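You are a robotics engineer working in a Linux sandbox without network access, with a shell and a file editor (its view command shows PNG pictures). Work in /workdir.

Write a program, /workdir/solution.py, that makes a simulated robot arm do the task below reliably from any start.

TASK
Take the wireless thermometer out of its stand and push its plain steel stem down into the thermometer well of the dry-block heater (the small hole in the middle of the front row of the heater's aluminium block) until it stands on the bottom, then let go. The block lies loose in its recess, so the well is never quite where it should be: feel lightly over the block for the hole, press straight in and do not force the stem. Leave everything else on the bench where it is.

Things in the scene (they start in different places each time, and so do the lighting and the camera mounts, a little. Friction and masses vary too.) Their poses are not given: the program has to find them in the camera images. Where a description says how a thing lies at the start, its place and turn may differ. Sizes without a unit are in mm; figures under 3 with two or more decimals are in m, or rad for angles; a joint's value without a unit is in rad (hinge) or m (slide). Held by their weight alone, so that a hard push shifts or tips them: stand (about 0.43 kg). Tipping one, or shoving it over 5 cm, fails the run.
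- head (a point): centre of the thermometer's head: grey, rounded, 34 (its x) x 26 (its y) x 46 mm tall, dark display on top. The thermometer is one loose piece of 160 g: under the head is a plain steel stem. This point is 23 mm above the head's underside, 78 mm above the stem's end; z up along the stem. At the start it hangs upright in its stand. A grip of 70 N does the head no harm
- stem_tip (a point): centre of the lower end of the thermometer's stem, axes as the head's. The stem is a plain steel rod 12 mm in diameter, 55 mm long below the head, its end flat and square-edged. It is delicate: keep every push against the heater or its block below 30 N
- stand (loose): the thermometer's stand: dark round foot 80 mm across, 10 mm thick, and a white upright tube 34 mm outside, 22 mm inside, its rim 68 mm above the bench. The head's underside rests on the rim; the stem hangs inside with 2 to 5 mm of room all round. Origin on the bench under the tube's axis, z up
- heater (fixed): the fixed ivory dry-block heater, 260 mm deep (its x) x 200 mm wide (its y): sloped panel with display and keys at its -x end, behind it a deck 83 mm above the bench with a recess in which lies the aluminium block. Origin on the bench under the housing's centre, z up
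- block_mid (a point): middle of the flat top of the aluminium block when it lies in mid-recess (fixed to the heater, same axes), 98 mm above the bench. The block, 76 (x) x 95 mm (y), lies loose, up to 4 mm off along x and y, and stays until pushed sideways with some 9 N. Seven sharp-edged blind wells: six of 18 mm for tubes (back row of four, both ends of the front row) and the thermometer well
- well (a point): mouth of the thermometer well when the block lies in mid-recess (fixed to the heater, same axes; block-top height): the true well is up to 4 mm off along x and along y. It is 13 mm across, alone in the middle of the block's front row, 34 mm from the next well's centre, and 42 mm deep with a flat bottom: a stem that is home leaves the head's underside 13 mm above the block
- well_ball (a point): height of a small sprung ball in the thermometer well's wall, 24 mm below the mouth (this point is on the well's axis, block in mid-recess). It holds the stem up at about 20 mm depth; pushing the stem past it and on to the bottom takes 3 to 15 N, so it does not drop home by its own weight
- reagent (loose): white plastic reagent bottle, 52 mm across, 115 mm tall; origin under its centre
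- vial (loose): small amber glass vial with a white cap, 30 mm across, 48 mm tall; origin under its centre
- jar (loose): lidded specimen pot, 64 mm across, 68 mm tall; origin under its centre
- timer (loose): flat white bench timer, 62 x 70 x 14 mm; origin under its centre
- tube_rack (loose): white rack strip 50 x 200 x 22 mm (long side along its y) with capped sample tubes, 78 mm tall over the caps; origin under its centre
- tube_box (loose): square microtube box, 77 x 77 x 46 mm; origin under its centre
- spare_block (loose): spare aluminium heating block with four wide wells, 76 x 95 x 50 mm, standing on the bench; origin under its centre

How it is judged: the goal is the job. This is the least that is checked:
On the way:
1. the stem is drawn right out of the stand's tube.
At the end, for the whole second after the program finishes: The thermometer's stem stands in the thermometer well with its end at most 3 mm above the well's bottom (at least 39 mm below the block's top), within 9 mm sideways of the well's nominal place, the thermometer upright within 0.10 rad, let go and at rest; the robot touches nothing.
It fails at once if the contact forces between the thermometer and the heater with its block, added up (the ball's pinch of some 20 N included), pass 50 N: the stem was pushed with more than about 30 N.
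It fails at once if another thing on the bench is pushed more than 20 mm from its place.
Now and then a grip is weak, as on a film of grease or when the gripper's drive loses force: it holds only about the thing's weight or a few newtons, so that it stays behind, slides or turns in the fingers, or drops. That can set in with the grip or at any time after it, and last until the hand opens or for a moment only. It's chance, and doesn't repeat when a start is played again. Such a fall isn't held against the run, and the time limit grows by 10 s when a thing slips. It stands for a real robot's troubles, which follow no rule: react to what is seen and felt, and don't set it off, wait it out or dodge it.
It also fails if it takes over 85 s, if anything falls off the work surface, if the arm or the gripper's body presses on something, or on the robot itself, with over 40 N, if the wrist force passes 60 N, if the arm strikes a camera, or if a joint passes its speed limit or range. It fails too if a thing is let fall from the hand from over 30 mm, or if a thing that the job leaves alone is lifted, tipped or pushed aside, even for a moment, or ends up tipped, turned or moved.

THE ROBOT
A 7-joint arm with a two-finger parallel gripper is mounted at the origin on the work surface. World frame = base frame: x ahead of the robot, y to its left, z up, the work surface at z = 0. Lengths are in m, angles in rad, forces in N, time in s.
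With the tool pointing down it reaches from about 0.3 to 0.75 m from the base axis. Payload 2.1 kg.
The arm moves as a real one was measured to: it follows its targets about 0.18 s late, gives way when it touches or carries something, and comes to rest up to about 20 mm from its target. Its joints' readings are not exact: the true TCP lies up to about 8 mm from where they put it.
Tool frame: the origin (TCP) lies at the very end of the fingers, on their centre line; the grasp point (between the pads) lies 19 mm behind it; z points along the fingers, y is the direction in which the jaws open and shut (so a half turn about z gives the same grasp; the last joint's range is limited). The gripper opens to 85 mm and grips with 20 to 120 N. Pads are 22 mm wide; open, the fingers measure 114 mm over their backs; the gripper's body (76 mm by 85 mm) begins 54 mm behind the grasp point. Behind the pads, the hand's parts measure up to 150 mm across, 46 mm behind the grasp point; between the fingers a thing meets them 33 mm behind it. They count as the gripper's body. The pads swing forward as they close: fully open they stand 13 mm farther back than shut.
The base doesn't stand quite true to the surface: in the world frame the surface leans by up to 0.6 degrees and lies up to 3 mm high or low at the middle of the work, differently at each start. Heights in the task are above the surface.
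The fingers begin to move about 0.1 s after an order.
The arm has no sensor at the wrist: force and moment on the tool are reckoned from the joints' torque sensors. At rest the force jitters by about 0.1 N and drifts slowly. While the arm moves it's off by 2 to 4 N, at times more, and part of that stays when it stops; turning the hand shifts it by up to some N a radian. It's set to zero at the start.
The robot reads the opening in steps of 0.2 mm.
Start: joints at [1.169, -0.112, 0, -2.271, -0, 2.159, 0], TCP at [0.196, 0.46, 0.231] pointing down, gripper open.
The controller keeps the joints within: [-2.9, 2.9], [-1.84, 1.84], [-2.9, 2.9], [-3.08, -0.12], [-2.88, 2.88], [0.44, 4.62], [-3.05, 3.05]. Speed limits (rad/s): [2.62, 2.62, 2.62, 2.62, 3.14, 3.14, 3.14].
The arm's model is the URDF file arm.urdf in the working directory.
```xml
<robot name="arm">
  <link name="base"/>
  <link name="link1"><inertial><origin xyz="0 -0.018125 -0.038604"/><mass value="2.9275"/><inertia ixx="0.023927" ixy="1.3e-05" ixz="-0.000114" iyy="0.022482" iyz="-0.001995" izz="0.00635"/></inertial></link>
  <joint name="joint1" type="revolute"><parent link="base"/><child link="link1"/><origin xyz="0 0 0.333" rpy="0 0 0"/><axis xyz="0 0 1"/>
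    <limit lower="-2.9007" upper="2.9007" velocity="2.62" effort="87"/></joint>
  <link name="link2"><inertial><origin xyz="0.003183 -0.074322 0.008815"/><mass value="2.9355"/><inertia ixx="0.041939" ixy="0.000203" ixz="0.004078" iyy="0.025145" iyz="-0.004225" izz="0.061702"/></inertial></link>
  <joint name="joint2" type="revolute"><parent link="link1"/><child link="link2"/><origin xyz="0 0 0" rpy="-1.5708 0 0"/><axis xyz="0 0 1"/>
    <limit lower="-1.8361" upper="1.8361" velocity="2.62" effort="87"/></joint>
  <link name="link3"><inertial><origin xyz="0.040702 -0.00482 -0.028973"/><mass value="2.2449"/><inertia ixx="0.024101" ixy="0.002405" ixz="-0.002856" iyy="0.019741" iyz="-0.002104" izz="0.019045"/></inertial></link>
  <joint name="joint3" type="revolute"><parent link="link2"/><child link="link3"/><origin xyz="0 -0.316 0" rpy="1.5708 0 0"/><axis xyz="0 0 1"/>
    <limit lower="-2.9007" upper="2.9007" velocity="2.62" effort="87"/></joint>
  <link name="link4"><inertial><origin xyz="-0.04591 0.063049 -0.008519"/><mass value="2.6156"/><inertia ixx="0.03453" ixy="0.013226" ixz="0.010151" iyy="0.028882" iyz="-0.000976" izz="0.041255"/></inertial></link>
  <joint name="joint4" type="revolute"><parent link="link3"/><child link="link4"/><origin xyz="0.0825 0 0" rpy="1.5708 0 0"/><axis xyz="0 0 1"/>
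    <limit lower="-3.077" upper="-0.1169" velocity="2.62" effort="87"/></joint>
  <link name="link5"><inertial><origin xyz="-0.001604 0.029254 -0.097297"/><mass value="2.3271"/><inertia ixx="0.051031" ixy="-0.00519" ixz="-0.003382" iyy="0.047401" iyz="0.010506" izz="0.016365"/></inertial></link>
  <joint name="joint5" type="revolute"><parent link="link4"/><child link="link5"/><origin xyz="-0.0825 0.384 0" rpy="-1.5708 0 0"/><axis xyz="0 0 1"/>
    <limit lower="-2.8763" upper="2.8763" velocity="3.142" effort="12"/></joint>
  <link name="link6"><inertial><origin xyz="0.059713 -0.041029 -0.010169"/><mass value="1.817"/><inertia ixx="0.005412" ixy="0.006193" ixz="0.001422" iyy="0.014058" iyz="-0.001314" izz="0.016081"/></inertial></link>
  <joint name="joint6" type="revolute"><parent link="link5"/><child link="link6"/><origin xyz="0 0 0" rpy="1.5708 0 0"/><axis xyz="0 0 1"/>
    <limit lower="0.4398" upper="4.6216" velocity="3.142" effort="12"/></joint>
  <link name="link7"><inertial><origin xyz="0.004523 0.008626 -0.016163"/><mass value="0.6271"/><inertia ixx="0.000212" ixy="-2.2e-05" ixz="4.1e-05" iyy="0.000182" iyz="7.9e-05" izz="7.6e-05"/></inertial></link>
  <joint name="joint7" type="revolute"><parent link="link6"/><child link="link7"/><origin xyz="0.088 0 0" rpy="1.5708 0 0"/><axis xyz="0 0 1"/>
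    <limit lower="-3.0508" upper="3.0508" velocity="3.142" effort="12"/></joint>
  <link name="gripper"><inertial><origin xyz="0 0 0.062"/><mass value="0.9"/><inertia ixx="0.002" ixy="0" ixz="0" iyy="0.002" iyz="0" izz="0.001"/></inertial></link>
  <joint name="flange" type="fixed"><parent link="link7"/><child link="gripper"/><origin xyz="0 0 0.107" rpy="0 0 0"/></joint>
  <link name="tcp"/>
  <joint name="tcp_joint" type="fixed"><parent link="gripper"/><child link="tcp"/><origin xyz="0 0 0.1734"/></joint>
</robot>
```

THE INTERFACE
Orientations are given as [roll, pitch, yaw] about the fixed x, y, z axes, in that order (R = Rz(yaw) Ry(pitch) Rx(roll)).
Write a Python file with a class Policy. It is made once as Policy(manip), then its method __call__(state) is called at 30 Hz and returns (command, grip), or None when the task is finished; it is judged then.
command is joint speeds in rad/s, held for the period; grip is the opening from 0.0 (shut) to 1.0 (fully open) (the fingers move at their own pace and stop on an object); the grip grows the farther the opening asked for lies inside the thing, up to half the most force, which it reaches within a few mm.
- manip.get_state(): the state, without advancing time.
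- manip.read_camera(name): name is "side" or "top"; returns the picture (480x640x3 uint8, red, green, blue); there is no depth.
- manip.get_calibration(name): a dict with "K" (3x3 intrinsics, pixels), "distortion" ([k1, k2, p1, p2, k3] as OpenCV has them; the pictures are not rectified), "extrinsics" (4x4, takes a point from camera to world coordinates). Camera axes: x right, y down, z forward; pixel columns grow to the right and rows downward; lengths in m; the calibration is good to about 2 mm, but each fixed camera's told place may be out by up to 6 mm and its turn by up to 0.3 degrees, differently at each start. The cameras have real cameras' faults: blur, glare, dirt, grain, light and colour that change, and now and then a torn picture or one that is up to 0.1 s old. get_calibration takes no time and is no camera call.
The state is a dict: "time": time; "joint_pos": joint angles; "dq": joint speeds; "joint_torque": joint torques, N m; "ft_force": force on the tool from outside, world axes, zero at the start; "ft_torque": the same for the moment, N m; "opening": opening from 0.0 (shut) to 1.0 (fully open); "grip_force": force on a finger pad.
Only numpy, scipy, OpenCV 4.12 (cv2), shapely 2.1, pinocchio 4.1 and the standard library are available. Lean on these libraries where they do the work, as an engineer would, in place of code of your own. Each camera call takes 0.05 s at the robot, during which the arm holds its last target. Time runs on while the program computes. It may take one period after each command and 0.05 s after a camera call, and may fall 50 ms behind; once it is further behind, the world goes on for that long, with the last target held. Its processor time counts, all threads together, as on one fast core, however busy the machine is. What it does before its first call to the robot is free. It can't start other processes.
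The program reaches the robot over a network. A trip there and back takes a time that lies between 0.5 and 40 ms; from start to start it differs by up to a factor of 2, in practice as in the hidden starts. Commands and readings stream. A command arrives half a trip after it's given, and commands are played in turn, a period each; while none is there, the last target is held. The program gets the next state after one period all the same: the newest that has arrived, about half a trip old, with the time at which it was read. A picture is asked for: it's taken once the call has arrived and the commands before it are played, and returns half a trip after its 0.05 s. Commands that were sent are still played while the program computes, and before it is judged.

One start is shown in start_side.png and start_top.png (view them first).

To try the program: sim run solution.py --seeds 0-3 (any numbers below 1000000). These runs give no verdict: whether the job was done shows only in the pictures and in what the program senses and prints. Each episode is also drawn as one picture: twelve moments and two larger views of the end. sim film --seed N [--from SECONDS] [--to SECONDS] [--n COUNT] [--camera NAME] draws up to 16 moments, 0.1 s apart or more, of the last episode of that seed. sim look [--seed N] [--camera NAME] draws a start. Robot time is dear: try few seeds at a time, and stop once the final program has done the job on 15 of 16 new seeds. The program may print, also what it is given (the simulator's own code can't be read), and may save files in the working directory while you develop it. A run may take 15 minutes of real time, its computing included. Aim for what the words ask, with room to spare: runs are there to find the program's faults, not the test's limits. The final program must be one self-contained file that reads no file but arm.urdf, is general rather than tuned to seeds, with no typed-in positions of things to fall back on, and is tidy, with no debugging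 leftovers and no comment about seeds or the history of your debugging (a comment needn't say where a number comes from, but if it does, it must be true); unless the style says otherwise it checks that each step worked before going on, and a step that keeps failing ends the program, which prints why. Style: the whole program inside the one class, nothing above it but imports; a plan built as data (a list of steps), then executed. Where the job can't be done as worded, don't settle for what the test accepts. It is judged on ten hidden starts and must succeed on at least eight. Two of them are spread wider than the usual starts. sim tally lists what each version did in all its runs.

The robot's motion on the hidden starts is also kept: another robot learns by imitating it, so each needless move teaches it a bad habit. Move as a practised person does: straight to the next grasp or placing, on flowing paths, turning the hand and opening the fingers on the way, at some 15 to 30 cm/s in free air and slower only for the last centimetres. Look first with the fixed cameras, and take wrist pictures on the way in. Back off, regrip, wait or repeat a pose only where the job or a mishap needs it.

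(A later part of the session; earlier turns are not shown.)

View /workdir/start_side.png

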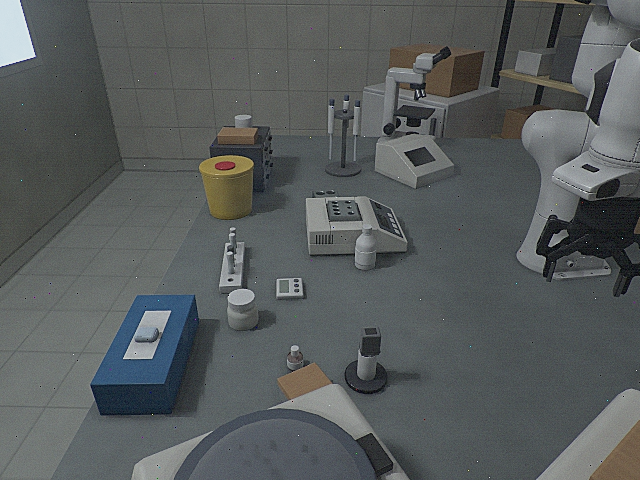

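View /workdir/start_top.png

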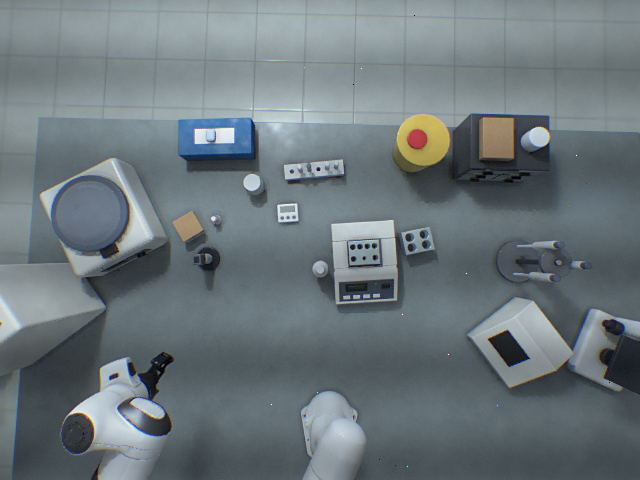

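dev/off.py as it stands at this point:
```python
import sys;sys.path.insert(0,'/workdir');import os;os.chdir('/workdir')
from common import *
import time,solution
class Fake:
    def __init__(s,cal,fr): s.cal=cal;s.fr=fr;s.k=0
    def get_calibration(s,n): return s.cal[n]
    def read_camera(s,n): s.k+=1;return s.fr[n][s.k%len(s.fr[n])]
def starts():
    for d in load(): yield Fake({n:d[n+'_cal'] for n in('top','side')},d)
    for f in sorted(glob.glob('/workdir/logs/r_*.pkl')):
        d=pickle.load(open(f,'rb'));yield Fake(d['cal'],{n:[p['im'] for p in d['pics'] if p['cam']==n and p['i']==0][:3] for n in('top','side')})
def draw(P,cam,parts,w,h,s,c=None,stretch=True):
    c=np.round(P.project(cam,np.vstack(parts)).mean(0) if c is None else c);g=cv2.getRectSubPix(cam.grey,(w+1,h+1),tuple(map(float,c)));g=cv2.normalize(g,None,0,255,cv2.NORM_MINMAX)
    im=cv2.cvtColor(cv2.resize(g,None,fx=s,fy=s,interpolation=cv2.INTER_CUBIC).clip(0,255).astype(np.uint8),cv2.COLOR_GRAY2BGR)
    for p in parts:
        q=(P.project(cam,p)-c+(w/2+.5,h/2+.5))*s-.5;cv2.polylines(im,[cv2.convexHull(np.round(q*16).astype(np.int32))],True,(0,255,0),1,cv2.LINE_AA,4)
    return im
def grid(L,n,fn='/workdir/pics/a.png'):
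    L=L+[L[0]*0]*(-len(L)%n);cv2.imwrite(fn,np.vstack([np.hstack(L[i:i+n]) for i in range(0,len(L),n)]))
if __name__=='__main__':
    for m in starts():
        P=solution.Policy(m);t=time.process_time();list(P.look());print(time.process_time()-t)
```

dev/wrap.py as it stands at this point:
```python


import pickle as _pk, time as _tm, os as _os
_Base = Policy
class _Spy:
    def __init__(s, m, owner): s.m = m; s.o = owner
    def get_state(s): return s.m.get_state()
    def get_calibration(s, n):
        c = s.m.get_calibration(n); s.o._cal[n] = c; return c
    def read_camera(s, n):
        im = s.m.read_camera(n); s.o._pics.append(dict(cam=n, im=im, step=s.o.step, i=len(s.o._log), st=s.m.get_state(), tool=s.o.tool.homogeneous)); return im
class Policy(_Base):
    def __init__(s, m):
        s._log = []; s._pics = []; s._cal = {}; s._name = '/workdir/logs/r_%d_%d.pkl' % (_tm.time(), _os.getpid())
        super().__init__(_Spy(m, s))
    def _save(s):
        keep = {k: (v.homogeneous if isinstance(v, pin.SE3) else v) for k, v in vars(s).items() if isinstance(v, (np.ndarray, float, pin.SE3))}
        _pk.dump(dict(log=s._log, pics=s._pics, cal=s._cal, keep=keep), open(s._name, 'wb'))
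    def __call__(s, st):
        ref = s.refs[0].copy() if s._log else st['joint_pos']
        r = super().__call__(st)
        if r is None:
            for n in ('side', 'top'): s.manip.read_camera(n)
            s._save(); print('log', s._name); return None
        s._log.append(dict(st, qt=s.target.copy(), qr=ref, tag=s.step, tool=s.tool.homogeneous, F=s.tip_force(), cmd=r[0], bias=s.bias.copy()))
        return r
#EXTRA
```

```bash
cd /workdir; cp solution.py dev/v1.py; cat > solution.py <<'E'
from collections import Counter, deque
from types import SimpleNamespace

import cv2
import numpy as np
import pinocchio as pin
from scipy import ndimage
from scipy.optimize import least_squares
from scipy.special import expit


class Policy:
    """Moves the thermometer from its stand into the thermometer well of the dry-block heater.

    The fixed cameras find the stand and the block. Above the block, the side camera shows where the
    stem is against the well. The stem is set down leaning, drawn lightly over the block until its
    edge drops into the hole, stood upright and pressed home.

    Every pose is that of the stem's end: z up the stem, y along the jaws. Units: m, rad, N, s.
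    """

    DT = 1 / 30
    UP = np.array([0.0, 0.0, 1.0])

    # The arm's servo (springs and dampers at the joints and the flange) and its dry friction,
    # from logged motion. It shows a command DELAY periods later.
    JOINT_STIFFNESS = np.array([40.0, 30, 50, 25, 35, 25, 10])
    JOINT_DAMPING = np.array([4.0, 6, 5, 5, 3, 2, 1])
    FLANGE_STIFFNESS = np.repeat([400.0, 15.0], 3)
    FLANGE_DAMPING = np.repeat([37.0, 2.0], 3)
    JOINT_FRICTION = np.array([0.7, 1.1, 0.6, 0.95, 0.75, 0.5, 0.46])
    DELAY = 3
    MAX_JOINT_SPEED = 1.8
    JAW_SPAN = 0.085

    # The thermometer, with heights from the stem's end.
    WEIGHT = 1.57
    HEAD_HALVES = (0.017, 0.013)
    STEM, HEAD_MIDDLE, HEAD_TOP = 0.055, 0.078, 0.101
    FINGERTIPS = 0.069
    HANGING = 0.013  # the stem's end above the bench while in the stand

    # The heater. WELLS holds x, y and radius in the block's frame; the thermometer well is last.
    DECK, BLOCK_TOP, WELL_DEPTH = 0.083, 0.098, 0.042
    WELLS = np.array([(0.0185, y, 0.009) for y in (-0.034, -0.0113, 0.0113, 0.034)]
                     + [(-0.0185, -0.034, 0.009), (-0.0185, 0.034, 0.009), (-0.0185, 0.0, 0.0065)])

    LEAN = np.radians(14)
    LEAN_RISE = 0.006 * np.sin(LEAN)  # the middle of the leaning stem's end above its lowest edge
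    LANES = (0.0, -0.004, 0.004, 0.0, -0.008, 0.008)  # sideways offset of each try for the hole
    FEEL_FORCE, MAX_PUSH = 5.0, 18.0
    SEATED = 0.012  # depth from which the well holds the thermometer up by itself
    HIGH = 0.26  # height for big turns of the hand

    def __init__(self, manip):
        cv2.setNumThreads(1)
        self.model = pin.buildModelFromUrdf("arm.urdf")
        self.data = self.model.createData()
        self.tcp, self.flange = self.model.getFrameId("tcp"), self.model.getFrameId("gripper")
        self.templates = self.block_templates()
        self.manip = manip
        self.side, self.top = self.camera("side"), self.camera("top")
        self.tool, self.halves = self.top_grasp(), self.HEAD_HALVES
        self.opening, self.holding = 1.0, False
        self.state = None
        self.plans = self.make_plans()
        self.tries = Counter()
        self.program = self.execute()

    def __call__(self, state):
        self.sense(state)
        target = next(self.program, None)
        if target is None:
            return None
        target = np.clip(target, self.model.lowerPositionLimit + 0.03, self.model.upperPositionLimit - 0.03)
        speed = np.clip((target - self.target) / self.DT, -self.MAX_JOINT_SPEED, self.MAX_JOINT_SPEED)
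        self.target = self.target + speed * self.DT
        return speed, self.opening

    # ------------------------------------------------------------------ the plan

    def make_plans(self):
        """For each situation, how often it may come up and the steps that lead on from it."""
        take = [self.reach, self.grip]
        finish = [self.release, self.inspect]
        insert = [self.aim, self.touch_down, self.stroke, self.straighten, self.press, *finish]
        job = [self.look, *take, self.carry, *insert]
        return {
            "start": (1, job),
            "stand or block not seen": (3, job),
            "hand obstructed": (2, [self.back_away, self.search]),
            "no hold on the thermometer": (4, [self.let_go, self.search]),
            "thermometer still in its stand": (4, [*take, self.carry, *insert]),
            "hole not found": (len(self.LANES) - 1, [self.hover, *insert]),
            "push ended at an odd depth": (4, [self.examine, *finish]),
            "stem beside the well": (3, [self.reseat, self.hover, *insert]),
            "stem not all the way down": (3, [*take, self.press, *finish]),
            "thermometer out of sight": (3, [self.clear_view, self.search_bench, self.turn_to_fallen,
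                                             *take, self.stand_up, self.hover, *insert]),
            "fallen thermometer out of reach": (0, []),
        }

    def execute(self):
        """Runs the steps. Each yields joint targets and returns None, or the situation it ran into."""
        situation = "start"
        while situation:
            allowed, steps = self.plans[situation]
            self.tries[situation] += 1
            if self.tries[situation] > allowed:
                print(f"Giving up: {situation}.")
                return
            for step in steps:
                situation = yield from self.watch(step())
                if situation:
                    print(f"{self.state['time']:.1f} s, {step.__name__}: {situation}")
                    break
        print("The thermometer stands in its well.")

    def watch(self, step):
        """Passes a step's targets on, and breaks it off if the jaws shut on nothing."""
        while not (self.holding and self.gap() < 0.018):
            try:
                yield next(step)
            except StopIteration as end:
                return end.value
        return "no hold on the thermometer"

    # ------------------------------------------------------------------ steps of the job

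    def look(self):
        for cam in (self.side, self.top):
            self.shoot(cam, 3)
        if not (self.find_block() and self.find_stand()):
            yield from self.wait(0.3)
            return "stand or block not seen"
        for cam in (self.side, self.top):
            cam.behind = cam.grey

    def reach(self):
        p, R = self.thermometer.translation, self.thermometer.rotation
        self.opening = 0.8
        legs = [(p + 0.03 * self.UP, R, 0.15), (p, R, 0.08)]
        if np.linalg.norm((self.planned().translation - p)[:2]) > 0.02:
            legs.insert(0, (p + 0.1 * self.UP, R, 0.28))
        self.zero = self.wrench()
        for pose in self.path(legs):
            if np.linalg.norm(self.force) > 14:
                return "hand obstructed"
            yield self.servo(*pose)
        yield from self.settle(0.0015)

    def grip(self):
        self.opening = 0.0
        for _ in range(30):
            yield self.hold()
            if self.state["grip_force"] > 30:
                break
        if self.state["grip_force"] < 15 or not 0.021 < self.gap() < 0.039:
            return "no hold on the thermometer"
        self.halves = self.HEAD_HALVES if self.gap() < 0.03 else self.HEAD_HALVES[::-1]
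        self.holding = True

    def carry(self):
        start, spot = self.planned(), self.hover_spot()
        p, R = start.translation, start.rotation
        yield from self.move([(p + 0.06 * self.UP, R, 0.12), (p + 0.14 * self.UP, R, 0.25),
                              (spot - 0.025 * self.ahead + 0.012 * self.UP, self.leaning, 0.28),
                              (spot, self.leaning, 0.14)])

    def aim(self):
        """Finds the well's mouth in the arm's own reckoning, from a picture that shows stem and well."""
        yield from self.wait(0.1)
        self.shoot(self.side, 2)
        self.sense(self.manip.get_state())
        hand, stem = self.find_in_hand()
        held = hand.inverse() * stem
        shift = self.tool.inverse() * held
        if np.linalg.norm(shift.translation[[0, 2]]) > 0.009 or np.linalg.norm(pin.log3(shift.rotation)) > 0.035:
            self.tool = held
            self.sense(self.state)
        self.mouth = self.well_by_side - (stem.translation - self.tip)

    def touch_down(self):
        """Lands just short of the hole, along the camera's line of sight, so that height errors don't matter."""
        lane = self.LANES[self.tries["hole not found"]] * self.across - 0.012 * self.ahead
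        near, far = (self.mouth_at(self.BLOCK_TOP + height) + lane for height in (0.009, -0.014))
        readings = deque(maxlen=12)
        for pose in self.path([(near, self.leaning, 0.08), (far, self.leaning, 0.034)], 0.3):
            readings.append(self.wrench())
            self.zero = np.mean(list(readings)[:-3] or readings, axis=0)
            push, lag = self.tip_force()[2], self.tip[2] - self.pose(self.refs[0]).translation[2]
            halted = self.tip[2] < self.BLOCK_TOP + 0.014 and self.sinking < 0.004
            if push > 5 or halted and (push > 2.5 or lag > 0.0018):
                self.surface = self.tip[2] - self.LEAN_RISE
                return
            yield self.servo(*pose)
        return "hole not found"

    def stroke(self):
        """Draws the stem's low edge over the block; once it dips, the hole's rim may steer it sideways."""
        p = np.r_[self.planned().translation[:2], self.tip[2]]
        self.refs[-1] = self.ik(p, self.leaning, self.refs[-1])
        mouth, blocked = self.mouth_at(self.tip[2]), 0
        for _ in range(120):
            dip, past = self.surface + self.LEAN_RISE - self.tip[2], (self.tip - mouth) @ self.ahead
            drag = -self.force @ self.ahead
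            blocked = blocked + 1 if drag > 3.5 else 0
            if dip > 0.003 or blocked > 15:
                return None if past > -0.02 else "hole not found"
            if past > (0.01 if dip < 0.0008 else 0.017):
                break
            p += self.ahead * 0.013 * np.clip((5 - drag) / 1.5, -0.5, 1) * self.DT
            p[2] += np.clip(6 * (self.tip[2] - p[2]), -0.01, 0.01) * self.DT
            if dip > 0.0004:
                p += self.across * 0.004 * (self.force @ self.across) * self.DT
            yield self.servo(p, self.leaning, 0.7 * np.clip(drag, 0, 4) * self.ahead - self.FEEL_FORCE * self.UP)
        return "hole not found"

    def straighten(self):
        p = self.planned().translation
        for _, R in self.path([(p, self.upright, 1.0)], 0.85):
            p[:2] += self.give_way(p)
            p[2] += np.clip(6 * (self.tip[2] - p[2]), -0.015, 0) * self.DT
            yield self.servo(p, R, -2 * self.UP)

    def press(self):
        """Pushes harder only while the stem is held up, and eases off as soon as the ball lets it by."""
        p, push, stalled = self.planned().translation, 2.0, 0
        for _ in range(240):
            depth = self.surface - self.tip[2]
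            stalled = stalled + 1 if self.sinking < 0.003 else 0
            if abs(depth - self.WELL_DEPTH) < 0.0028 and stalled > 5 and self.force[2] > 7:
                return
            if depth > self.WELL_DEPTH + 0.005 or stalled > 45:
                break
            pace = 0.028 if depth < self.WELL_DEPTH - 0.006 else 0.015
            p[:2] += self.give_way(p)
            p[2] = min(p[2], max(p[2] - pace * self.DT, self.tip[2] - 0.004))
            if self.sinking < 0.01 and self.force[2] < self.MAX_PUSH - 2:
                push = min(push + 14 * self.DT, self.MAX_PUSH)
            elif self.sinking > 0.015:
                push = min(push, max(self.tip_force()[2] - 1, 0))
            brake = 150 * max(self.sinking - 0.028, 0)
            yield self.servo(p, self.upright, (brake - push) * self.UP)
        return "push ended at an odd depth"

    def release(self):
        self.seat = self.tip[:2]
        self.relax()
        self.holding = False
        yield from self.wait(0.13)
        yield from self.open_jaws(0.7, 0.5)
        yield from self.rise(self.planned().translation[2] + 0.075)

    def inspect(self):
        yield from self.wait(0.1)
        self.shoot(self.side, 2)
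        return self.check_well()

    # ------------------------------------------------------------------ steps after a mishap

    def let_go(self):
        self.holding = False
        yield from self.brake()
        yield from self.open_jaws(0.8, 0.7)
        yield from self.rise(self.thermometer.translation[2] + 0.07)

    def back_away(self):
        self.relax()
        self.bias = np.zeros(7)
        yield from self.rise(self.tip[2] + 0.08)

    def search(self):
        yield from self.wait(0.1)
        self.shoot(self.side, 2)
        if self.find_again_in_stand():
            return "thermometer still in its stand"
        return self.check_well()

    def hover(self):
        start = self.planned()
        clear = np.r_[start.translation[:2], max(start.translation[2], self.BLOCK_TOP + 0.022)]
        yield from self.move([(clear, start.rotation, 0.07), (self.hover_spot(), self.leaning, 0.15)], 0.4)

    def examine(self):
        """Makes sure that the well holds the stem before the hand lets go."""
        self.relax()
        yield from self.wait(0.2)
        self.shoot(self.side, 2)
        fingers = self.finger_parts(self.seen_hand(self.pose() * self.tool.inverse()))
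        depth = self.depth_in_well(fingers)
        if depth is None or depth < self.SEATED:
            return "stem beside the well"

    def reseat(self):
        """Renews a grip that has slid, while the palm pins the thermometer lightly to the block."""
        start = self.planned()
        for self.opening, periods in (((self.gap() + 0.008) / self.JAW_SPAN, 6), (0.0, 8)):
            for _ in range(periods):
                yield self.servo(start.translation, start.rotation, -3 * self.UP)
        slid = np.clip(self.surface - self.tip[2], 0, 0.02)
        self.tool = self.tool * pin.SE3(np.eye(3), slid * self.UP)

    def clear_view(self):
        yield from self.rise(0.18)
        yield from self.swing(self.home)

    def search_bench(self):
        yield from self.wait(0.3)
        for cam in (self.side, self.top):
            self.shoot(cam, 3)
        if not self.find_fallen():
            return "thermometer out of sight"

    def turn_to_fallen(self):
        """Grasps at a slant, so that the hand still points downward once the thermometer is upright."""
        for slant in np.radians([50, 60, 40]):
            R = pin.rpy.rpyToMatrix(0.0, -slant, 0.0) @ self.top_grasp().rotation
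            self.tool = pin.SE3(R, np.array([-0.003, 0, self.HEAD_MIDDLE - 0.003])).inverse()
            over_fallen = self.posture_above(self.thermometer)
            self.over_well = self.posture_above(pin.SE3(self.upright, self.well - self.WELL_DEPTH * self.UP))
            if over_fallen is not None and self.over_well is not None:
                yield from self.swing(over_fallen)
                return
        return "fallen thermometer out of reach"

    def stand_up(self):
        yield from self.rise(self.HIGH)
        yield from self.swing(self.over_well)

    def check_well(self):
        """None if the picture shows the thermometer home; otherwise the situation, with a new grasp made ready."""
        depth = self.depth_in_well(self.finger_parts(self.pose() * self.tool.inverse()))
        if depth is None or depth < self.SEATED:
            return "thermometer out of sight"
        if depth < self.WELL_DEPTH - 0.007:
            self.tool = self.top_grasp()
            self.thermometer = pin.SE3(self.upright, np.r_[self.seat, self.surface - depth])
            return "stem not all the way down"

    # ------------------------------------------------------------------ places and poses

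    def top_grasp(self):
        """The stem's end in the tool frame when the head is gripped from straight above."""
        return pin.SE3(np.diag([1.0, -1, -1]), np.array([0, 0, self.FINGERTIPS]))

    def hover_spot(self):
        return self.well - 0.05 * self.ahead + 0.036 * self.UP

    def mouth_at(self, z):
        """Where the leaning stem's end is over the hole, should the block's top turn out to be at height z."""
        ray, mouth = self.mouth - self.side.eye, self.mouth + self.LEAN_RISE * self.UP
        return mouth + ray * (z - mouth[2]) / ray[2]

    @staticmethod
    def turn(yaw):
        return pin.rpy.rpyToMatrix(0.0, 0.0, float(yaw))

    # ------------------------------------------------------------------ sensing

    def sense(self, state):
        previous, self.state = self.state, state
        if previous is None:
            self.home = np.array(state["joint_pos"])
            self.target, self.refs = self.home, deque([self.home] * self.DELAY, self.DELAY)
            self.speed, self.accel, self.sliding, self.bias = np.zeros((4, 7))
            self.zero, self.force, self.sinking = np.zeros(6), np.zeros(3), 0.0
        self.tip = self.pose().translation
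        if previous is not None and state["time"] > previous["time"]:
            drop = self.pose(previous["joint_pos"]).translation[2] - self.tip[2]
            self.sinking = drop / (state["time"] - previous["time"])
            self.force = (self.force + self.tip_force()) / 2

    def gap(self):
        return self.state["opening"] * self.JAW_SPAN

    def wrench(self):
        return np.r_[self.state["ft_force"], self.state["ft_torque"]]

    def tip_force(self):
        """Force on the stem's end. The moment about the wrist is the quieter sign of a sideways force."""
        lever = self.pose().translation - self.data.oMi[7].translation
        trust = np.repeat([1.0, 12.0], 3)
        rows = np.vstack([np.eye(3), pin.skew(lever)])
        return np.linalg.lstsq(rows * trust[:, None], (self.wrench() - self.zero) * trust, rcond=None)[0]

    # ------------------------------------------------------------------ kinematics

    def pose(self, q=None):
        pin.framesForwardKinematics(self.model, self.data, self.state["joint_pos"] if q is None else q)
        return self.data.oMf[self.tcp] * self.tool

    def planned(self):
        T = self.pose(self.refs[-1])
        return SimpleNamespace(translation=T.translation.copy(), rotation=T.rotation.copy())

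    def pose_error(self, p, R, q):
        T = self.pose(q)
        return np.r_[p - T.translation, pin.log3(R @ T.rotation.T)]

    def jacobian(self, q):
        J = pin.computeFrameJacobian(self.model, self.data, q, self.tcp, pin.LOCAL_WORLD_ALIGNED).copy()
        J[:3] -= pin.skew(self.data.oMf[self.tcp].rotation @ self.tool.translation) @ J[3:]
        return J

    @staticmethod
    def inverse(J):
        """Pseudo-inverse that swings the elbow only where it has to."""
        mobility = np.array([1, 1, 0.05, 1, 1, 1, 1])[:, None]
        return mobility * J.T @ np.linalg.inv(J @ (mobility * J.T) + 1e-6 * np.eye(6))

    def ik(self, p, R, q):
        for _ in range(2):
            q = q + self.inverse(self.jacobian(q)) @ self.pose_error(p, R, q)
        return q

    def posture_above(self, T):
        """Joint angles high above a pose, from which the arm can go straight down to it; None if there are none."""
        low, high = self.model.lowerPositionLimit, self.model.upperPositionLimit
        p, R = T.translation, T.rotation
        easy = np.r_[np.arctan2(p[1], p[0]), 0.3, 0, -2.1, 0, 2.4, 0]

        def residuals(q):
            return np.r_[self.pose_error(p, R, q), 0.004 * (q - easy) * (1, 1, 2, 1, 1, 1, 0.3)]

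        solutions = [least_squares(residuals, np.r_[easy[:6], wrist], bounds=(low + 0.2, high - 0.2), max_nfev=40)
                     for wrist in (-2.0, 0.0, 2.0)]
        for solution in sorted(solutions, key=lambda s: s.cost):
            track = [solution.x]
            for z in np.linspace(p[2], self.HIGH, 20):
                track.append(self.ik(np.r_[p[:2], z], R, track[-1]))
            track = np.array(track)
            if abs(np.diff(track, axis=0)).max() < 0.09 and (track > low + 0.1).all() and (track < high - 0.1).all():
                return track[-1]

    # ------------------------------------------------------------------ motion

    def drive(self, q, push=None):
        """The joint target that makes the soft arm follow q, allowing for its damping, mass, friction and load.

        With a push, that force is added at the stem's end and height errors are left to the contact.
        """
        speed = (q - self.refs[-1]) / self.DT
        self.accel = (self.accel + (speed - self.speed) / self.DT) / 2
        error = self.refs[0] - self.state["joint_pos"]
        J = self.jacobian(q)
        force = self.WEIGHT * self.holding * self.UP
        if push is not None:
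            force = force + push
            error = error - self.inverse(J)[:, 2] * (J[2] @ error)
        F = pin.computeFrameJacobian(self.model, self.data, q, self.flange, pin.LOCAL_WORLD_ALIGNED)
        stiffness = np.diag(self.JOINT_STIFFNESS) + F.T * self.FLANGE_STIFFNESS @ F
        damping = np.diag(self.JOINT_DAMPING) + F.T * self.FLANGE_DAMPING @ F
        self.sliding = np.clip(self.sliding + np.clip((speed + 3 * error) * self.DT / 7e-4, -0.5, 0.5), -1, 1)
        self.bias = np.clip(self.bias + 2.5 * self.DT * stiffness @ error / (1 + speed @ speed / 0.09), -3, 3)
        torque = (damping @ speed + pin.crba(self.model, self.data, q) @ self.accel
                  + self.JOINT_FRICTION * self.sliding + self.bias + J[:3].T @ force)
        self.refs.append(q)
        self.speed = speed
        return q + np.linalg.solve(stiffness, torque)

    def servo(self, p, R, push=None):
        return self.drive(self.ik(p, R, self.refs[-1]), push)

    def hold(self):
        return self.drive(self.refs[-1])

    def relax(self):
        """Takes the place where the arm is as the place where it should be."""
        self.refs.extend([np.array(self.state["joint_pos"])] * self.DELAY)
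        self.speed, self.accel = np.zeros((2, 7))

    def give_way(self, p):
        """This period's sideways step that lets the well guide the stem."""
        return (0.0015 * self.force + 2 * (self.tip - p))[:2] * self.DT

    def smooth(self, corners, seconds, blend):
        """Samples of a polyline whose legs take the given times, its corners and ends rounded over blend seconds."""
        points = [corners[0]]
        for corner, duration in zip(corners[1:], seconds):
            points += list(np.linspace(points[-1], corner, int(duration / self.DT) + 2)[1:])
        window = np.hanning(int(blend / self.DT) + 2)[1:-1]
        points = np.pad(points, ((len(window) // 2,) * 2, (0, 0)), "edge")
        return ndimage.convolve1d(points, window / window.sum(), axis=0, mode="nearest")

    def path(self, legs, blend=0.5):
        """Poses, one a period, that flow through legs of (place, orientation, speed), turning at up to 1 rad/s."""
        start = self.planned()
        corners = [np.r_[start.translation, 0, 0, 0]] + [np.r_[p, pin.log3(R @ start.rotation.T)] for p, R, _ in legs]
        seconds = [max(np.linalg.norm(leg[:3]) / pace, np.linalg.norm(leg[3:]))
                   for leg, (_, _, pace) in zip(np.diff(corners, axis=0), legs)]
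        return [(x[:3], pin.exp3(x[3:]) @ start.rotation) for x in self.smooth(corners, seconds, blend)]

    def move(self, legs, blend=0.5):
        for pose in self.path(legs, blend):
            yield self.servo(*pose)

    def rise(self, z):
        start = self.planned()
        if z > start.translation[2] + 0.005:
            yield from self.move([(np.r_[start.translation[:2], z], start.rotation, 0.18)])

    def swing(self, goal):
        """A move in joint space, for turns too big for a straight path."""
        start = self.refs[-1]
        way = np.linalg.norm(self.pose(goal).translation - self.planned().translation)
        for q in self.smooth([start, goal], [max(way / 0.25, abs(goal - start).max() / 1.1)], 0.7):
            yield self.drive(q)

    def brake(self):
        for speed in np.linspace(self.speed, 0, 9)[1:]:
            yield self.drive(self.refs[-1] + speed * self.DT)

    def wait(self, seconds):
        for _ in range(round(seconds / self.DT)):
            yield self.hold()

    def settle(self, tolerance):
        goal = self.planned().translation
        for _ in range(20):
            if np.linalg.norm(self.tip - goal) < tolerance:
                return
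            yield self.hold()

    def open_jaws(self, opening, enough):
        self.opening = opening
        for _ in range(45):
            if self.state["opening"] > enough:
                return
            yield self.hold()

    # ------------------------------------------------------------------ pictures

    def camera(self, name):
        """A camera with its lens distortion taken out; behind is its picture of the untouched scene."""
        told = self.manip.get_calibration(name)
        K, place = np.asarray(told["K"]), np.asarray(told["extrinsics"])
        maps = cv2.initUndistortRectifyMap(K, np.asarray(told["distortion"]), None, K, (640, 480), cv2.CV_32FC1)
        return SimpleNamespace(name=name, eye=place[:3, 3], P=K @ np.linalg.inv(place)[:3], maps=maps,
                               behind=np.zeros((480, 640), np.float32))

    def shoot(self, cam, count):
        frames = [cv2.cvtColor(self.manip.read_camera(cam.name), cv2.COLOR_RGB2GRAY) for _ in range(count)]
        grey = np.median(np.float32(frames), axis=0)
        cam.grey = cv2.GaussianBlur(cv2.remap(grey, *cam.maps, cv2.INTER_CUBIC), (0, 0), 0.6).clip(0)

    @staticmethod
    def project(cam, points):
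        h = points @ cam.P[:, :3].T + cam.P[:, 3]
        return h[..., :2] / h[..., 2:]

    @staticmethod
    def unproject(cam, pixel, z):
        ray = np.linalg.solve(cam.P[:, :3], np.r_[pixel, 1])
        return cam.eye + ray * (z - cam.eye[2]) / ray[2]

    @staticmethod
    def per_pixel(cam, point):
        """The 3x2 matrix that turns a shift in the picture into a shift of the point."""
        return np.linalg.inv(cam.P[:, :3])[:, :2] * (cam.P[2] @ np.r_[point, 1])

    @staticmethod
    def plan_view(cam, image, corner, cell, shape):
        """The picture resampled on a level grid: rows along x, columns along y."""
        x, y, z = corner
        H = cam.P @ np.array([[0, cell, x], [cell, 0, y], [0, 0, z], [0, 0, 1]])
        return cv2.warpPerspective(image, H, shape[::-1], flags=cv2.INTER_LINEAR | cv2.WARP_INVERSE_MAP,
                                   borderMode=cv2.BORDER_REPLICATE)

    @staticmethod
    def peaks(score, size, count):
        cells = np.argwhere(score == ndimage.maximum_filter(score, size))
        return cells[np.argsort(-score[tuple(cells.T)])[:count]]

    def fuse(self, by_side, by_top):
        """One point from both cameras' sightings, each good across its own ray, and the known height."""
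        weight = np.outer(self.UP, self.UP) / 0.002 ** 2
        total = weight @ by_top
        for cam, point in ((self.side, by_side), (self.top, by_top)):
            ray = point - cam.eye
            across = (np.eye(3) - np.outer(ray, ray) / (ray @ ray)) / (0.0025 ** 2 + 0.002 ** 2 * ray @ ray)
            weight, total = weight + across, total + across @ point
        return np.linalg.solve(weight, total)

    # ------------------------------------------------------------------ matching drawings to pictures
    # A drawing is a list of convex parts, each a set of world points, later parts covering earlier ones.

    def outline(self, cam, parts, margin):
        mask = np.zeros(cam.grey.shape, np.uint8)
        for part in parts:
            cv2.fillConvexPoly(mask, cv2.convexHull(np.round(self.project(cam, part)).astype(np.int32)), 1)
        return cv2.dilate(mask, cv2.getStructuringElement(cv2.MORPH_ELLIPSE, (2 * margin + 1,) * 2))

    def patch(self, cam, parts, margin):
        return cv2.findNonZero(self.outline(cam, parts, margin))[:, 0]

    def in_view(self, cam, point):
        return (abs(self.project(cam, point) - (320, 240)) < (305, 225)).all()

    def coverage(self, cam, parts, pixels):
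        """Each pixel's shares of background and of every part, with soft edges."""
        bare, shares = np.ones(len(pixels)), []
        for part in parts[::-1]:
            corners = self.project(cam, part)
            corners = corners[cv2.convexHull(corners.astype(np.float32), returnPoints=False)[:, 0]]
            sides = corners - corners[np.arange(len(corners)) - 1]
            inward = sides[:, ::-1] * (-1, 1) / np.hypot(*sides.T)[:, None]
            depth = (inward @ pixels.T - (inward * corners).sum(1)[:, None]).min(0)
            shares.append(bare * expit(2 * depth))
            bare = bare - shares[-1]
        return np.array([bare] + shares[::-1]).T

    def unexplained(self, cam, parts, pixels):
        """What is left of the picture when each part is given the smooth shading that suits it best."""
        shares = self.coverage(cam, parts, pixels)
        across, down = ((pixels - pixels.mean(0)) / 20).T
        grey, behind = (image[pixels[:, 1], pixels[:, 0]] for image in (cam.grey, cam.behind))
        A = np.c_[shares, shares * across[:, None], shares * down[:, None], shares[:, 0] * behind / 50]
        ridge = np.diag(np.r_[np.repeat([1e-3, 0.3, 0.3], shares.shape[1]), 1e-3])
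        grey = (grey - grey.mean()) / (grey.std() + 1e-3)
        return grey - A @ np.linalg.solve(A.T @ A + ridge, A.T @ grey)

    def fit(self, cams, drawing, guess, scale, spread=np.inf, patches=None):
        """Refines the parameters of drawing(cam, parameters) to a fraction of a pixel."""
        patches = patches or [self.patch(cam, drawing(cam, guess), 3) for cam in cams]

        def residuals(x):
            left = [self.unexplained(cam, drawing(cam, guess + x * scale), pixels) for cam, pixels in zip(cams, patches)]
            return np.concatenate(left + [x * scale / spread])

        best = least_squares(residuals, np.zeros(len(guess)), loss="soft_l1", f_scale=0.15,
                             max_nfev=10, xtol=2e-2, ftol=1e-3)
        return guess + best.x * scale

    def match(self, cam, parts, looks, point):
        """Slides a drawing, in any of the given grey tones, over the picture: the likeness, and where point went."""
        reach = 7
        pixels = self.patch(cam, parts, 2)
        low, size = pixels.min(0), np.ptp(pixels, axis=0) + 1
        inside = tuple((pixels - low).T[::-1])
        view = cv2.getRectSubPix(cam.grey, tuple(size + 2 * reach), tuple(low + (size - 1) / 2))
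        drawn, mask = np.zeros((2, *size[::-1]), np.float32)
        mask[inside] = 1
        shifts = np.mgrid[-reach:reach + 1, -reach:reach + 1][::-1].reshape(2, -1).T
        likeness = np.zeros(len(shifts))
        for tones in np.array(looks) @ self.coverage(cam, parts, pixels).T:
            drawn[inside] = tones
            found = cv2.matchTemplate(view, drawn, cv2.TM_CCOEFF_NORMED, mask=mask).ravel()
            likeness = np.maximum(likeness, np.nan_to_num(found, posinf=0))
        best = np.argmax(likeness - 0.1 * (shifts ** 2).sum(1) / reach ** 2)
        return likeness[best], self.unproject(cam, self.project(cam, point) + shifts[best], point[2])

    def spot(self, cam, parts, across, down, hidden=()):
        """The pixel shift at which a drawing best explains how the picture differs from the untouched scene.

        Its gain is the squared change of log brightness that it explains; hidden parts are left out.
        """
        pixels = self.patch(cam, parts, 2)
        shares = self.coverage(cam, parts, pixels).astype(np.float32)
        count = shares.shape[1]
        shifts = np.array([(u, v) for u in across for v in down])
        index = (shifts @ (1, 640))[:, None] + pixels @ (1, 640)
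        now, before = (np.log((image.take(index, mode="clip") + 10) / 100) for image in (cam.grey, cam.behind))
        visible = 1 - self.outline(cam, hidden, 1).take(index, mode="clip").astype(np.float32)
        change, rest = (now - before) * visible, (now - shares[:, 0] * before) * visible
        total = (change ** 2).sum(1) - change.sum(1) ** 2 / (visible.sum(1) + 1)
        gram = (visible @ (shares[:, :, None] * shares[:, None]).reshape(len(pixels), -1)).reshape(-1, count, count)
        sums = rest @ shares
        tones = np.linalg.solve(gram + 0.1 * np.eye(count), sums[..., None])[..., 0]
        gain = total - (rest ** 2).sum(1) + (tones * sums).sum(1)
        return SimpleNamespace(gain=gain.max(), shift=shifts[gain.argmax()])

    # ------------------------------------------------------------------ drawings

    @staticmethod
    def disc(radius, *heights, sides=12):
        angles = np.arange(sides) * 2 * np.pi / sides
        rim = radius * (1 + (np.pi / sides) ** 2 / 3) * np.c_[np.cos(angles), np.sin(angles)]
        return np.vstack([np.c_[rim, np.full(sides, z)] for z in heights])

    @staticmethod
    def slab(half_x, half_y, *heights):
        return np.array([(i * half_x, j * half_y, z) for z in heights for i in (-1, 1) for j in (-1, 1)])

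    @staticmethod
    def placed(parts, T):
        return [part @ T.rotation.T + T.translation for part in parts]

    def head_parts(self, cam, T, halves):
        """Body, the x face turned to the camera and, if they show, top and display."""
        (x, y), eye, shoulder = halves, T.actInv(cam.eye), self.HEAD_TOP - 0.002

        def rounded(*heights):
            return np.vstack([self.slab(x, y - 0.002, *heights), self.slab(x - 0.002, y, *heights)])

        parts = [np.vstack([rounded(self.STEM, shoulder), self.slab(x - 0.002, y - 0.002, self.HEAD_TOP)]),
                 self.slab(0.0005, y - 0.001, self.STEM, shoulder) + (np.copysign(x - 0.0005, eye[0]), 0, 0)]
        if eye[2] > 0.15:
            parts += [rounded(self.HEAD_TOP - 0.001), self.slab(x - 0.006, y - 0.005, self.HEAD_TOP + 0.0005)]
        return self.placed(parts, T)

    def stem_parts(self, T, sunk=0.0):
        """Rod, the highlight along it, and the dark collar under the head."""
        return self.placed([self.disc(0.006, sunk, self.STEM), self.disc(0.002, sunk + 0.001, self.STEM, sides=6),
                            self.disc(0.009, self.STEM - 0.002, self.STEM)], T)

    def held_parts(self, T):
        """The thermometer seen along the jaws: stem, head and the seam near the head's underside."""
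        (x, y), near = self.halves, np.sign(T.actInv(self.side.eye)[1])
        head = self.slab(x - 0.0005, y - 0.001, self.STEM, self.HEAD_TOP - 0.001)
        seam = self.slab(x - 0.0005, 0.0005, self.STEM + 0.0045, self.STEM + 0.0055) + (0, near * y, 0)
        return self.stem_parts(T) + self.placed([head, seam], T)

    def finger_parts(self, hand):
        """Pad and links of the finger nearer to the side camera."""
        near, pad = np.sign(hand.actInv(self.side.eye)[1]), self.gap() / 2
        links = [(0.011, 0.004, 0.004, -0.039, -0.001), (0.0135, 0.012, 0.012, -0.066, -0.04),
                 (0.0185, 0.025, 0.012, -0.105, -0.07)]
        return self.placed([self.slab(x, y, *ends) + (0, near * (pad + out), 0) for x, y, out, *ends in links], hand)

    def stand_parts(self, cam, foot, offset=0.0, yaw=0.0):
        parts = [self.disc(0.04, 0, 0.01, sides=20), self.disc(0.04, 0.01, sides=20), self.disc(0.017, 0.01, 0.068)]
        hanging = pin.SE3(self.turn(yaw), np.r_[foot + offset, self.HANGING])
        return [part + np.r_[foot, 0] for part in parts] + self.head_parts(cam, hanging, self.HEAD_HALVES)

    def block_parts(self, middle, yaw, recess=(0, 0)):
        """Recess, block, its top and the seven wells."""
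        parts = [self.slab(0.0425, 0.052, self.DECK) + np.r_[recess, 0],
                 self.slab(0.038, 0.0475, self.DECK, self.BLOCK_TOP), self.slab(0.038, 0.0475, self.BLOCK_TOP)]
        parts += [self.disc(radius, self.BLOCK_TOP) + (x, y, 0) for x, y, radius in self.WELLS]
        return self.placed(parts, pin.SE3(self.turn(yaw), np.r_[middle, 0]))

    def block_templates(self):
        """The pattern of wells on a 3 mm grid, at every turn."""
        grid = np.moveaxis(np.mgrid[-14:15, -14:15], 0, -1) * 0.003
        templates = []
        for yaw in np.radians(np.arange(-180, 180, 6)):
            local = grid @ self.turn(yaw)[:2, :2]
            outside = (np.linalg.norm(local[:, :, None] - self.WELLS[:, :2], axis=-1) - self.WELLS[:, 2]).min(-1)
            tone, face = np.clip(outside / 0.003, -1, 1), (abs(local) < (0.034, 0.045)).all(-1)
            templates.append((yaw, ((tone - tone[face].mean()) * face).astype(np.float32)))
        return templates

    # ------------------------------------------------------------------ finding things

    def find_block(self):
        corner = np.array([0.2, -0.66, self.BLOCK_TOP])
        view = self.plan_view(self.top, np.log(self.top.grey + 10), corner, 0.003, (220, 440))
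        matches = [(cv2.minMaxLoc(cv2.matchTemplate(view, template, cv2.TM_CCOEFF_NORMED)), yaw)
                   for yaw, template in self.templates]
        (_, likeness, _, cell), yaw = max(matches, key=lambda found: found[0][1])
        middle = corner[:2] + (np.array(cell[::-1]) + 14) * 0.003
        face = self.slab(0.033, 0.045, self.BLOCK_TOP) @ self.turn(yaw).T + np.r_[middle, 0]
        if likeness < 0.5 or not self.in_view(self.side, face[0]):
            return False
        *middle, yaw = self.fit([self.top], lambda cam, v: self.block_parts(v[:2], v[2])[3:], np.r_[middle, yaw],
                                (1e-3, 1e-3, 0.03), patches=[self.patch(self.top, [face], 0)])
        by_top = np.r_[middle, self.BLOCK_TOP]
        _, by_side = self.match(self.side, self.block_parts(middle, yaw), [[1, 0.4, 0.5, 0.5] + [0.4] * 7], by_top)
        by_side[:2] = self.fit([self.side], lambda cam, v: self.block_parts(v[:2], yaw, v[2:]),
                               np.r_[by_side[:2], 0, 0], 1e-3, (1, 1, 0.005, 0.005))[:2]
        to_well = self.turn(yaw) @ np.r_[self.WELLS[-1, :2], 0]
        self.well, self.well_by_side = self.fuse(by_side, by_top) + to_well, by_side + to_well
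        self.seat, self.surface = self.well[:2], self.well[2]

        # The stroke runs away from the side camera, which therefore sees any sideways error in full.
        self.ahead = (self.well - self.side.eye) * (1, 1, 0)
        self.ahead /= np.linalg.norm(self.ahead)
        self.across = np.cross(self.UP, self.ahead)
        self.upright = np.c_[self.across, -self.ahead, self.UP]
        self.leaning = pin.exp3(self.LEAN * self.across) @ self.upright
        return True

    def stand_candidates(self):
        """Places with a dark round foot and, seen from the side, a light tube under a darker head."""
        corner, shape, cell = np.array([0.2, -0.7, 0]), (160, 350), 0.004
        scores = []
        for cam, angles in ((self.side, np.arange(-15, 196, 35)), (self.top, np.arange(0, 360, 30))):
            light = np.log(cam.grey + 10)

            def sample(spots):
                return np.array([self.plan_view(cam, light, corner + spot, cell, shape) for spot in spots])

            around = np.c_[np.cos(np.radians(angles)), np.sin(np.radians(angles)), 0 * angles]
            foot, bench = sample(0.031 * around + 0.01 * self.UP), sample(0.05 * around)
            score = 2 * np.clip(bench - foot, -0.4, 0.4).mean(0)
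            if cam is self.side:
                tube = sample([(x, 0.012, z) for x in (-0.008, 0.008) for z in (0.02, 0.035, 0.055)])
                head = sample([(x, 0.01, z) for x in (-0.007, 0.007) for z in (0.078, 0.09, 0.103)])
                score += (np.minimum(tube.mean(0) - foot.mean(0), 0.8) + np.minimum(tube.mean(0) - head.mean(0), 0.4)
                          - 1.5 * (foot.std(0) + head.std(0) + tube.std(0)))
            scores.append(score)
        spots = [corner + cell * np.r_[peak, 0] for score in scores for peak in self.peaks(score, 15, 3)]
        return [spot for spot in spots if self.in_view(self.side, spot) and self.in_view(self.top, spot)]

    def find_stand(self):
        cams = [self.side, self.top]
        looks = [[0.5, 0.1, foot, tube, 0.35, 0.35, 0.55, 0.15] for foot, tube in ((0.15, 0.8), (0.15, 0.5), (0.45, 0.55))]
        sightings = [[self.match(cam, self.stand_parts(cam, spot[:2]), looks, spot) for cam in cams]
                     for spot in self.stand_candidates()]
        sightings = [(side[0] + top[0], side[1], top[1]) for side, top in sightings]
        likeness, by_side, by_top = max(sightings, key=lambda found: found[0], default=(0, None, None))
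        if likeness < 0.9:
            return False

        def drawing(cam, v):
            return self.stand_parts(cam, v[:2] if cam is self.side else v[2:4], v[4:6], v[6])

        guesses = [np.r_[by_side[:2], by_top[:2], 0, 0, yaw] for yaw in np.radians(np.arange(-90, 90, 15))]
        patches = [self.patch(cam, drawing(cam, guesses[0]) + drawing(cam, guesses[6]), 2) for cam in cams]
        guess = min(guesses, key=lambda v: sum(self.unexplained(cam, drawing(cam, v), pixels).var()
                                               for cam, pixels in zip(cams, patches)))
        v = self.fit(cams, drawing, guess, [1e-3] * 6 + [0.05], patches=patches)
        by_side[:2], by_top[:2] = v[:2], v[2:4]
        foot = self.fuse(by_side, by_top)
        self.side.offset, self.top.offset = by_side - foot, by_top - foot
        self.thermometer = self.in_stand = pin.SE3(self.turn(v[6]), foot + np.r_[v[4:6], self.HANGING])
        return True

    def as_seen(self, cam, T):
        """A pose as the camera would place it, given the error that it showed at the stand."""
        return pin.SE3(T.rotation, T.translation + cam.offset)

    def seen_hand(self, hand):
        """The hand's pose, moved to where the side camera shows the finger."""
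        shift = self.spot(self.side, self.finger_parts(hand), range(-6, 7), range(-6, 7)).shift
        return pin.SE3(hand.rotation, hand.translation + self.per_pixel(self.side, hand.translation) @ shift)

    def find_in_hand(self):
        """Poses of the hand and of the thermometer, which may have slid or turned in it, by the side camera."""
        cam, hand = self.side, self.seen_hand(self.pose() * self.tool.inverse())
        stem = hand * self.tool
        head = stem.act(self.HEAD_MIDDLE * self.UP)
        per_pixel = self.per_pixel(cam, head)

        def moved(T, shift, tilt=0.0):
            R = pin.exp3(tilt * stem.rotation[:, 1])
            return pin.SE3(R, head - R @ head + per_pixel @ shift) * T

        def drawing(_, v):
            return self.held_parts(moved(stem, v[2:4], v[4])) + self.finger_parts(moved(hand, v[:2]))

        fingers = self.finger_parts(hand)
        tilts = np.radians([0, -4, 4, -9, 9, -15, 15, -22, 22, -30, 30])
        found = [self.spot(cam, self.held_parts(moved(stem, (0, 0), tilt)), range(-5, 6), range(-8, 12), fingers)
                 for tilt in tilts]
        best = np.argmax([sighting.gain * (1 - 0.3 * abs(tilt)) for sighting, tilt in zip(found, tilts)])
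        guess = np.r_[0, 0, found[best].shift, tilts[best]]
        v = self.fit([cam], drawing, guess, (0.5, 0.5, 0.5, 0.5, 0.02), (5, 5, 5, 5, 0.02),
                     [self.patch(cam, drawing(cam, guess)[:-1], 2)])
        return moved(hand, v[:2]), moved(stem, v[2:4], v[4])

    def depth_in_well(self, hidden):
        """How far below the block's top the side camera shows the stem's end; None if it is not at the well."""
        gains = {}
        for depth in np.arange(-0.006, self.WELL_DEPTH + 0.004, 0.002):
            T = pin.SE3(self.upright, self.well_by_side - depth * self.UP)
            parts = self.stem_parts(T, max(depth, 0)) + self.head_parts(self.side, T, self.halves)
            gains[depth] = self.spot(self.side, parts, range(-3, 4), [0], hidden).gain
        depth = max(gains, key=gains.get)
        return depth if gains[depth] > 2 else None

    def find_again_in_stand(self):
        """Whether the head's picture from the start is still over the stand; if so, its grasp is made ready."""
        cam, start = self.side, self.as_seen(self.side, self.in_stand)
        u, v, width, height = cv2.boundingRect(self.patch(cam, self.head_parts(cam, start, self.HEAD_HALVES), 2))
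        view = cv2.getRectSubPix(cam.grey, (width + 12, height + 12), (u + (width - 1) / 2, v + (height - 1) / 2))
        _, likeness, _, cell = cv2.minMaxLoc(
            cv2.matchTemplate(view, cam.behind[v:v + height, u:u + width], cv2.TM_CCOEFF_NORMED))
        if likeness < 0.7:
            return False
        head = start.act(self.HEAD_MIDDLE * self.UP)
        shift = self.unproject(cam, self.project(cam, head) + cell - 6, head[2]) - head
        self.tool, self.thermometer = self.top_grasp(), pin.SE3(self.in_stand.rotation, self.in_stand.translation + shift)
        return True

    def lying(self, head, yaw, pitch=0.0):
        """The pose of a thermometer on its side with its head's middle at the given point, x pointing down."""
        R = pin.rpy.rpyToMatrix(0.0, np.pi / 2 - pitch, float(yaw))
        return pin.SE3(R, head - self.HEAD_MIDDLE * R[:, 2])

    def lying_parts(self, cam, T, halves):
        T = self.as_seen(cam, T)
        return self.stem_parts(T) + self.head_parts(cam, T, halves)

    def find_fallen(self):
        """Looks for the thermometer on its side wherever the view from above has changed most."""
        top, side = self.top, self.side
        change = np.log((top.grey + 10) / (top.behind + 10))
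        change = cv2.GaussianBlur((change - cv2.blur(change, (31, 31))) ** 2, (0, 0), 3)
        self.pose()
        joints = [joint.translation for joint in self.data.oMi] + [self.data.oMf[self.tcp].translation]
        ball = self.disc(0.1, -0.04, 0.04)
        arm = [np.vstack([a + ball, b + ball]) for a, b in zip(joints, joints[1:])]
        gone = {cam.name: self.head_parts(cam, self.as_seen(cam, self.in_stand), self.HEAD_HALVES) for cam in (top, side)}
        change[self.outline(top, arm + gone["top"], 2) > 0] = 0

        def sighting(cam, head, yaw, halves, reach):
            parts, shifts = self.lying_parts(cam, self.lying(head, yaw), halves), range(-reach, reach + 1)
            return self.spot(cam, parts, shifts, shifts, gone[cam.name])

        spots = [self.unproject(top, peak[::-1], 0.015) for peak in self.peaks(change, 25, 20)]
        spots = [p for p in spots if 0.25 < np.hypot(*p[:2]) < 0.85 and self.in_view(side, p)][:3]
        found = []
        for p in spots:
            yaws = np.radians(np.arange(0, 360, 10))
            above, yaw = max(((sighting(top, p, yaw, (0.015, 0.015), 7), yaw) for yaw in yaws), key=lambda s: s[0].gain)
            pixel = self.project(top, p + top.offset) + above.shift
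            heads = [self.unproject(top, pixel, z) - top.offset for z in np.arange(0.015, 0.125, 0.008)]
            found += [(above.gain + sighting(side, head, yaw, halves, 2).gain, head, yaw, halves)
                      for head in heads for halves in (self.HEAD_HALVES, self.HEAD_HALVES[::-1])]
        gain, head, yaw, halves = max(found, key=lambda s: s[0], default=(0, None, None, None))
        if gain < 4:
            return False

        def drawing(cam, v):
            return self.lying_parts(cam, self.lying(v[:3] + (v[5] * (cam is side), 0, 0), v[3], v[4]), halves)

        v = self.fit([side, top], drawing, np.r_[head, yaw, 0, 0], (1e-3, 1e-3, 1e-3, 0.02, 0.02, 1e-3))
        if v[2] < 0.025 and abs(v[4]) < 0.12:
            v[2], v[4] = halves[0], 0.0
        self.thermometer = self.lying(v[:3], v[3], v[4])
        return True
E
python3 - <<'E'
s=open('/workdir/dev/wrap.py').read()
s=s.replace("s._log = []; s._pics","s.step = ''; s._log = []; s._pics").replace("    def _save(s):","    def watch(s, step):\n        s.step = step.__name__\n        return super().watch(step)\n    def _save(s):")
open('/workdir/dev/wrap.py','w').write(s)
E
cd dev; cat > o2.py <<'E'
from off import *
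class P2(solution.Policy):
    def match(s,*a):
        r=super().match(*a);s.ms.append(r);return r
for m in starts():
    P=P2(m);P.ms=[];P.sense(dict(time=0,joint_pos=np.array([1.169,-.112,0,-2.271,0,2.159,0])));t=time.process_time();r=list(P.look());t=time.process_time()-t
    print(len(r),'%.2f'%t,P.well,P.thermometer.translation,'%.2f'%pin.log3(P.thermometer.rotation)[2] if 0 else '%.2f'%np.arctan2(*P.thermometer.rotation[1::-1,0]),'blk %.2f'%P.ms[0][0],' '.join('%.2f+%.2f%s'%(a[0],b[0],'*' if np.linalg.norm(a[1]-P.thermometer.translation)<.035 else '') for a,b in zip(P.ms[1::2],P.ms[2::2])))
E
OMP_NUM_THREADS=1 python3 o2.py
```

```text
0 2.06 [ 0.6087 -0.1292  0.0983] [0.6002 0.2683 0.0138] -0.20 blk 0.89 0.79+0.77* 0.52+0.23 0.46+0.17 0.79+0.78* 0.44+0.39 0.16+0.20
0 1.00 [ 0.5912 -0.2585  0.0972] [0.4702 0.392  0.014 ] 0.07 blk 0.83 0.83+0.45* 0.51+0.23 0.50+0.31 0.27+0.41 0.31+0.36 0.34+0.26
0 1.03 [ 0.5137 -0.2519  0.0978] [0.4601 0.2901 0.0123] -0.22 blk 0.82 0.88+0.82* 0.60+0.27 0.38+0.22 0.88+0.83* 0.59+0.25 0.29+0.36
0 0.87 [ 0.472  -0.2499  0.0965] [0.4955 0.1798 0.0121] 0.23 blk 0.83 0.89+0.75* 0.56+0.38 0.10+0.21 0.89+0.75* 0.90+0.76* 0.90+0.77*
0 0.91 [ 0.5058 -0.195   0.0973] [0.542  0.2158 0.0132] 0.71 blk 0.78 0.86+0.70* 0.20+0.22 0.56+0.20 0.86+0.71* 0.29+0.40 0.51+0.21
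0 1.02 [ 0.5303 -0.133   0.0976] [0.5103 0.1456 0.0131] 0.14 blk 0.82 0.83+0.87* 0.16+0.20 0.13+0.29 0.81+0.86* 0.82+0.85* 0.81+0.87*
0 0.73 [ 0.4896 -0.0848  0.0982] [0.5783 0.3453 0.0132] 0.01 blk 0.71 0.82+0.89* 0.51+0.25 0.44+0.18 0.82+0.90* 0.84+0.89* 0.36+0.41
0 0.62 [ 0.5688 -0.065   0.0977] [0.4542 0.3642 0.0133] -0.71 blk 0.70 0.80+0.82* 0.20+0.28 0.26+0.17 0.80+0.81* 0.35+0.36 0.07+0.31
0 0.58 [ 0.6087 -0.1292  0.0983] [0.6002 0.2682 0.0138] -0.20 blk 0.89 0.79+0.77* 0.52+0.23 0.46+0.17 0.79+0.77* 0.43+0.38 0.16+0.20
0 0.65 [ 0.472  -0.2498  0.0965] [0.4956 0.18   0.0121] 0.22 blk 0.83 0.89+0.76* 0.56+0.39 0.10+0.22 0.89+0.76* 0.90+0.76* 0.91+0.76*
0 0.71 [ 0.5912 -0.2585  0.0972] [0.4703 0.392  0.014 ] 0.07 blk 0.83 0.83+0.45* 0.51+0.23 0.51+0.31 0.27+0.41 0.31+0.36 0.34+0.26
0 0.64 [ 0.5303 -0.1329  0.0976] [0.5105 0.1455 0.0131] 0.13 blk 0.81 0.83+0.87* 0.18+0.16 0.48+0.16 0.82+0.88* 0.82+0.88* 0.82+0.88*
0 0.92 [ 0.5137 -0.2519  0.0978] [0.4601 0.2901 0.0123] -0.22 blk 0.82 0.88+0.82* 0.60+0.27 0.38+0.22 0.88+0.83* 0.29+0.37 0.59+0.25
0 1.05 [ 0.4897 -0.0848  0.0982] [0.5782 0.3454 0.0132] 0.01 blk 0.70 0.83+0.88* 0.53+0.25 0.43+0.17 0.83+0.89* 0.81+0.89* 0.35+0.42
0 1.26 [ 0.5058 -0.195   0.0973] [0.542  0.2158 0.0132] 0.70 blk 0.78 0.86+0.70* 0.20+0.22 0.56+0.20 0.86+0.71* 0.29+0.40 0.20+0.42
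```

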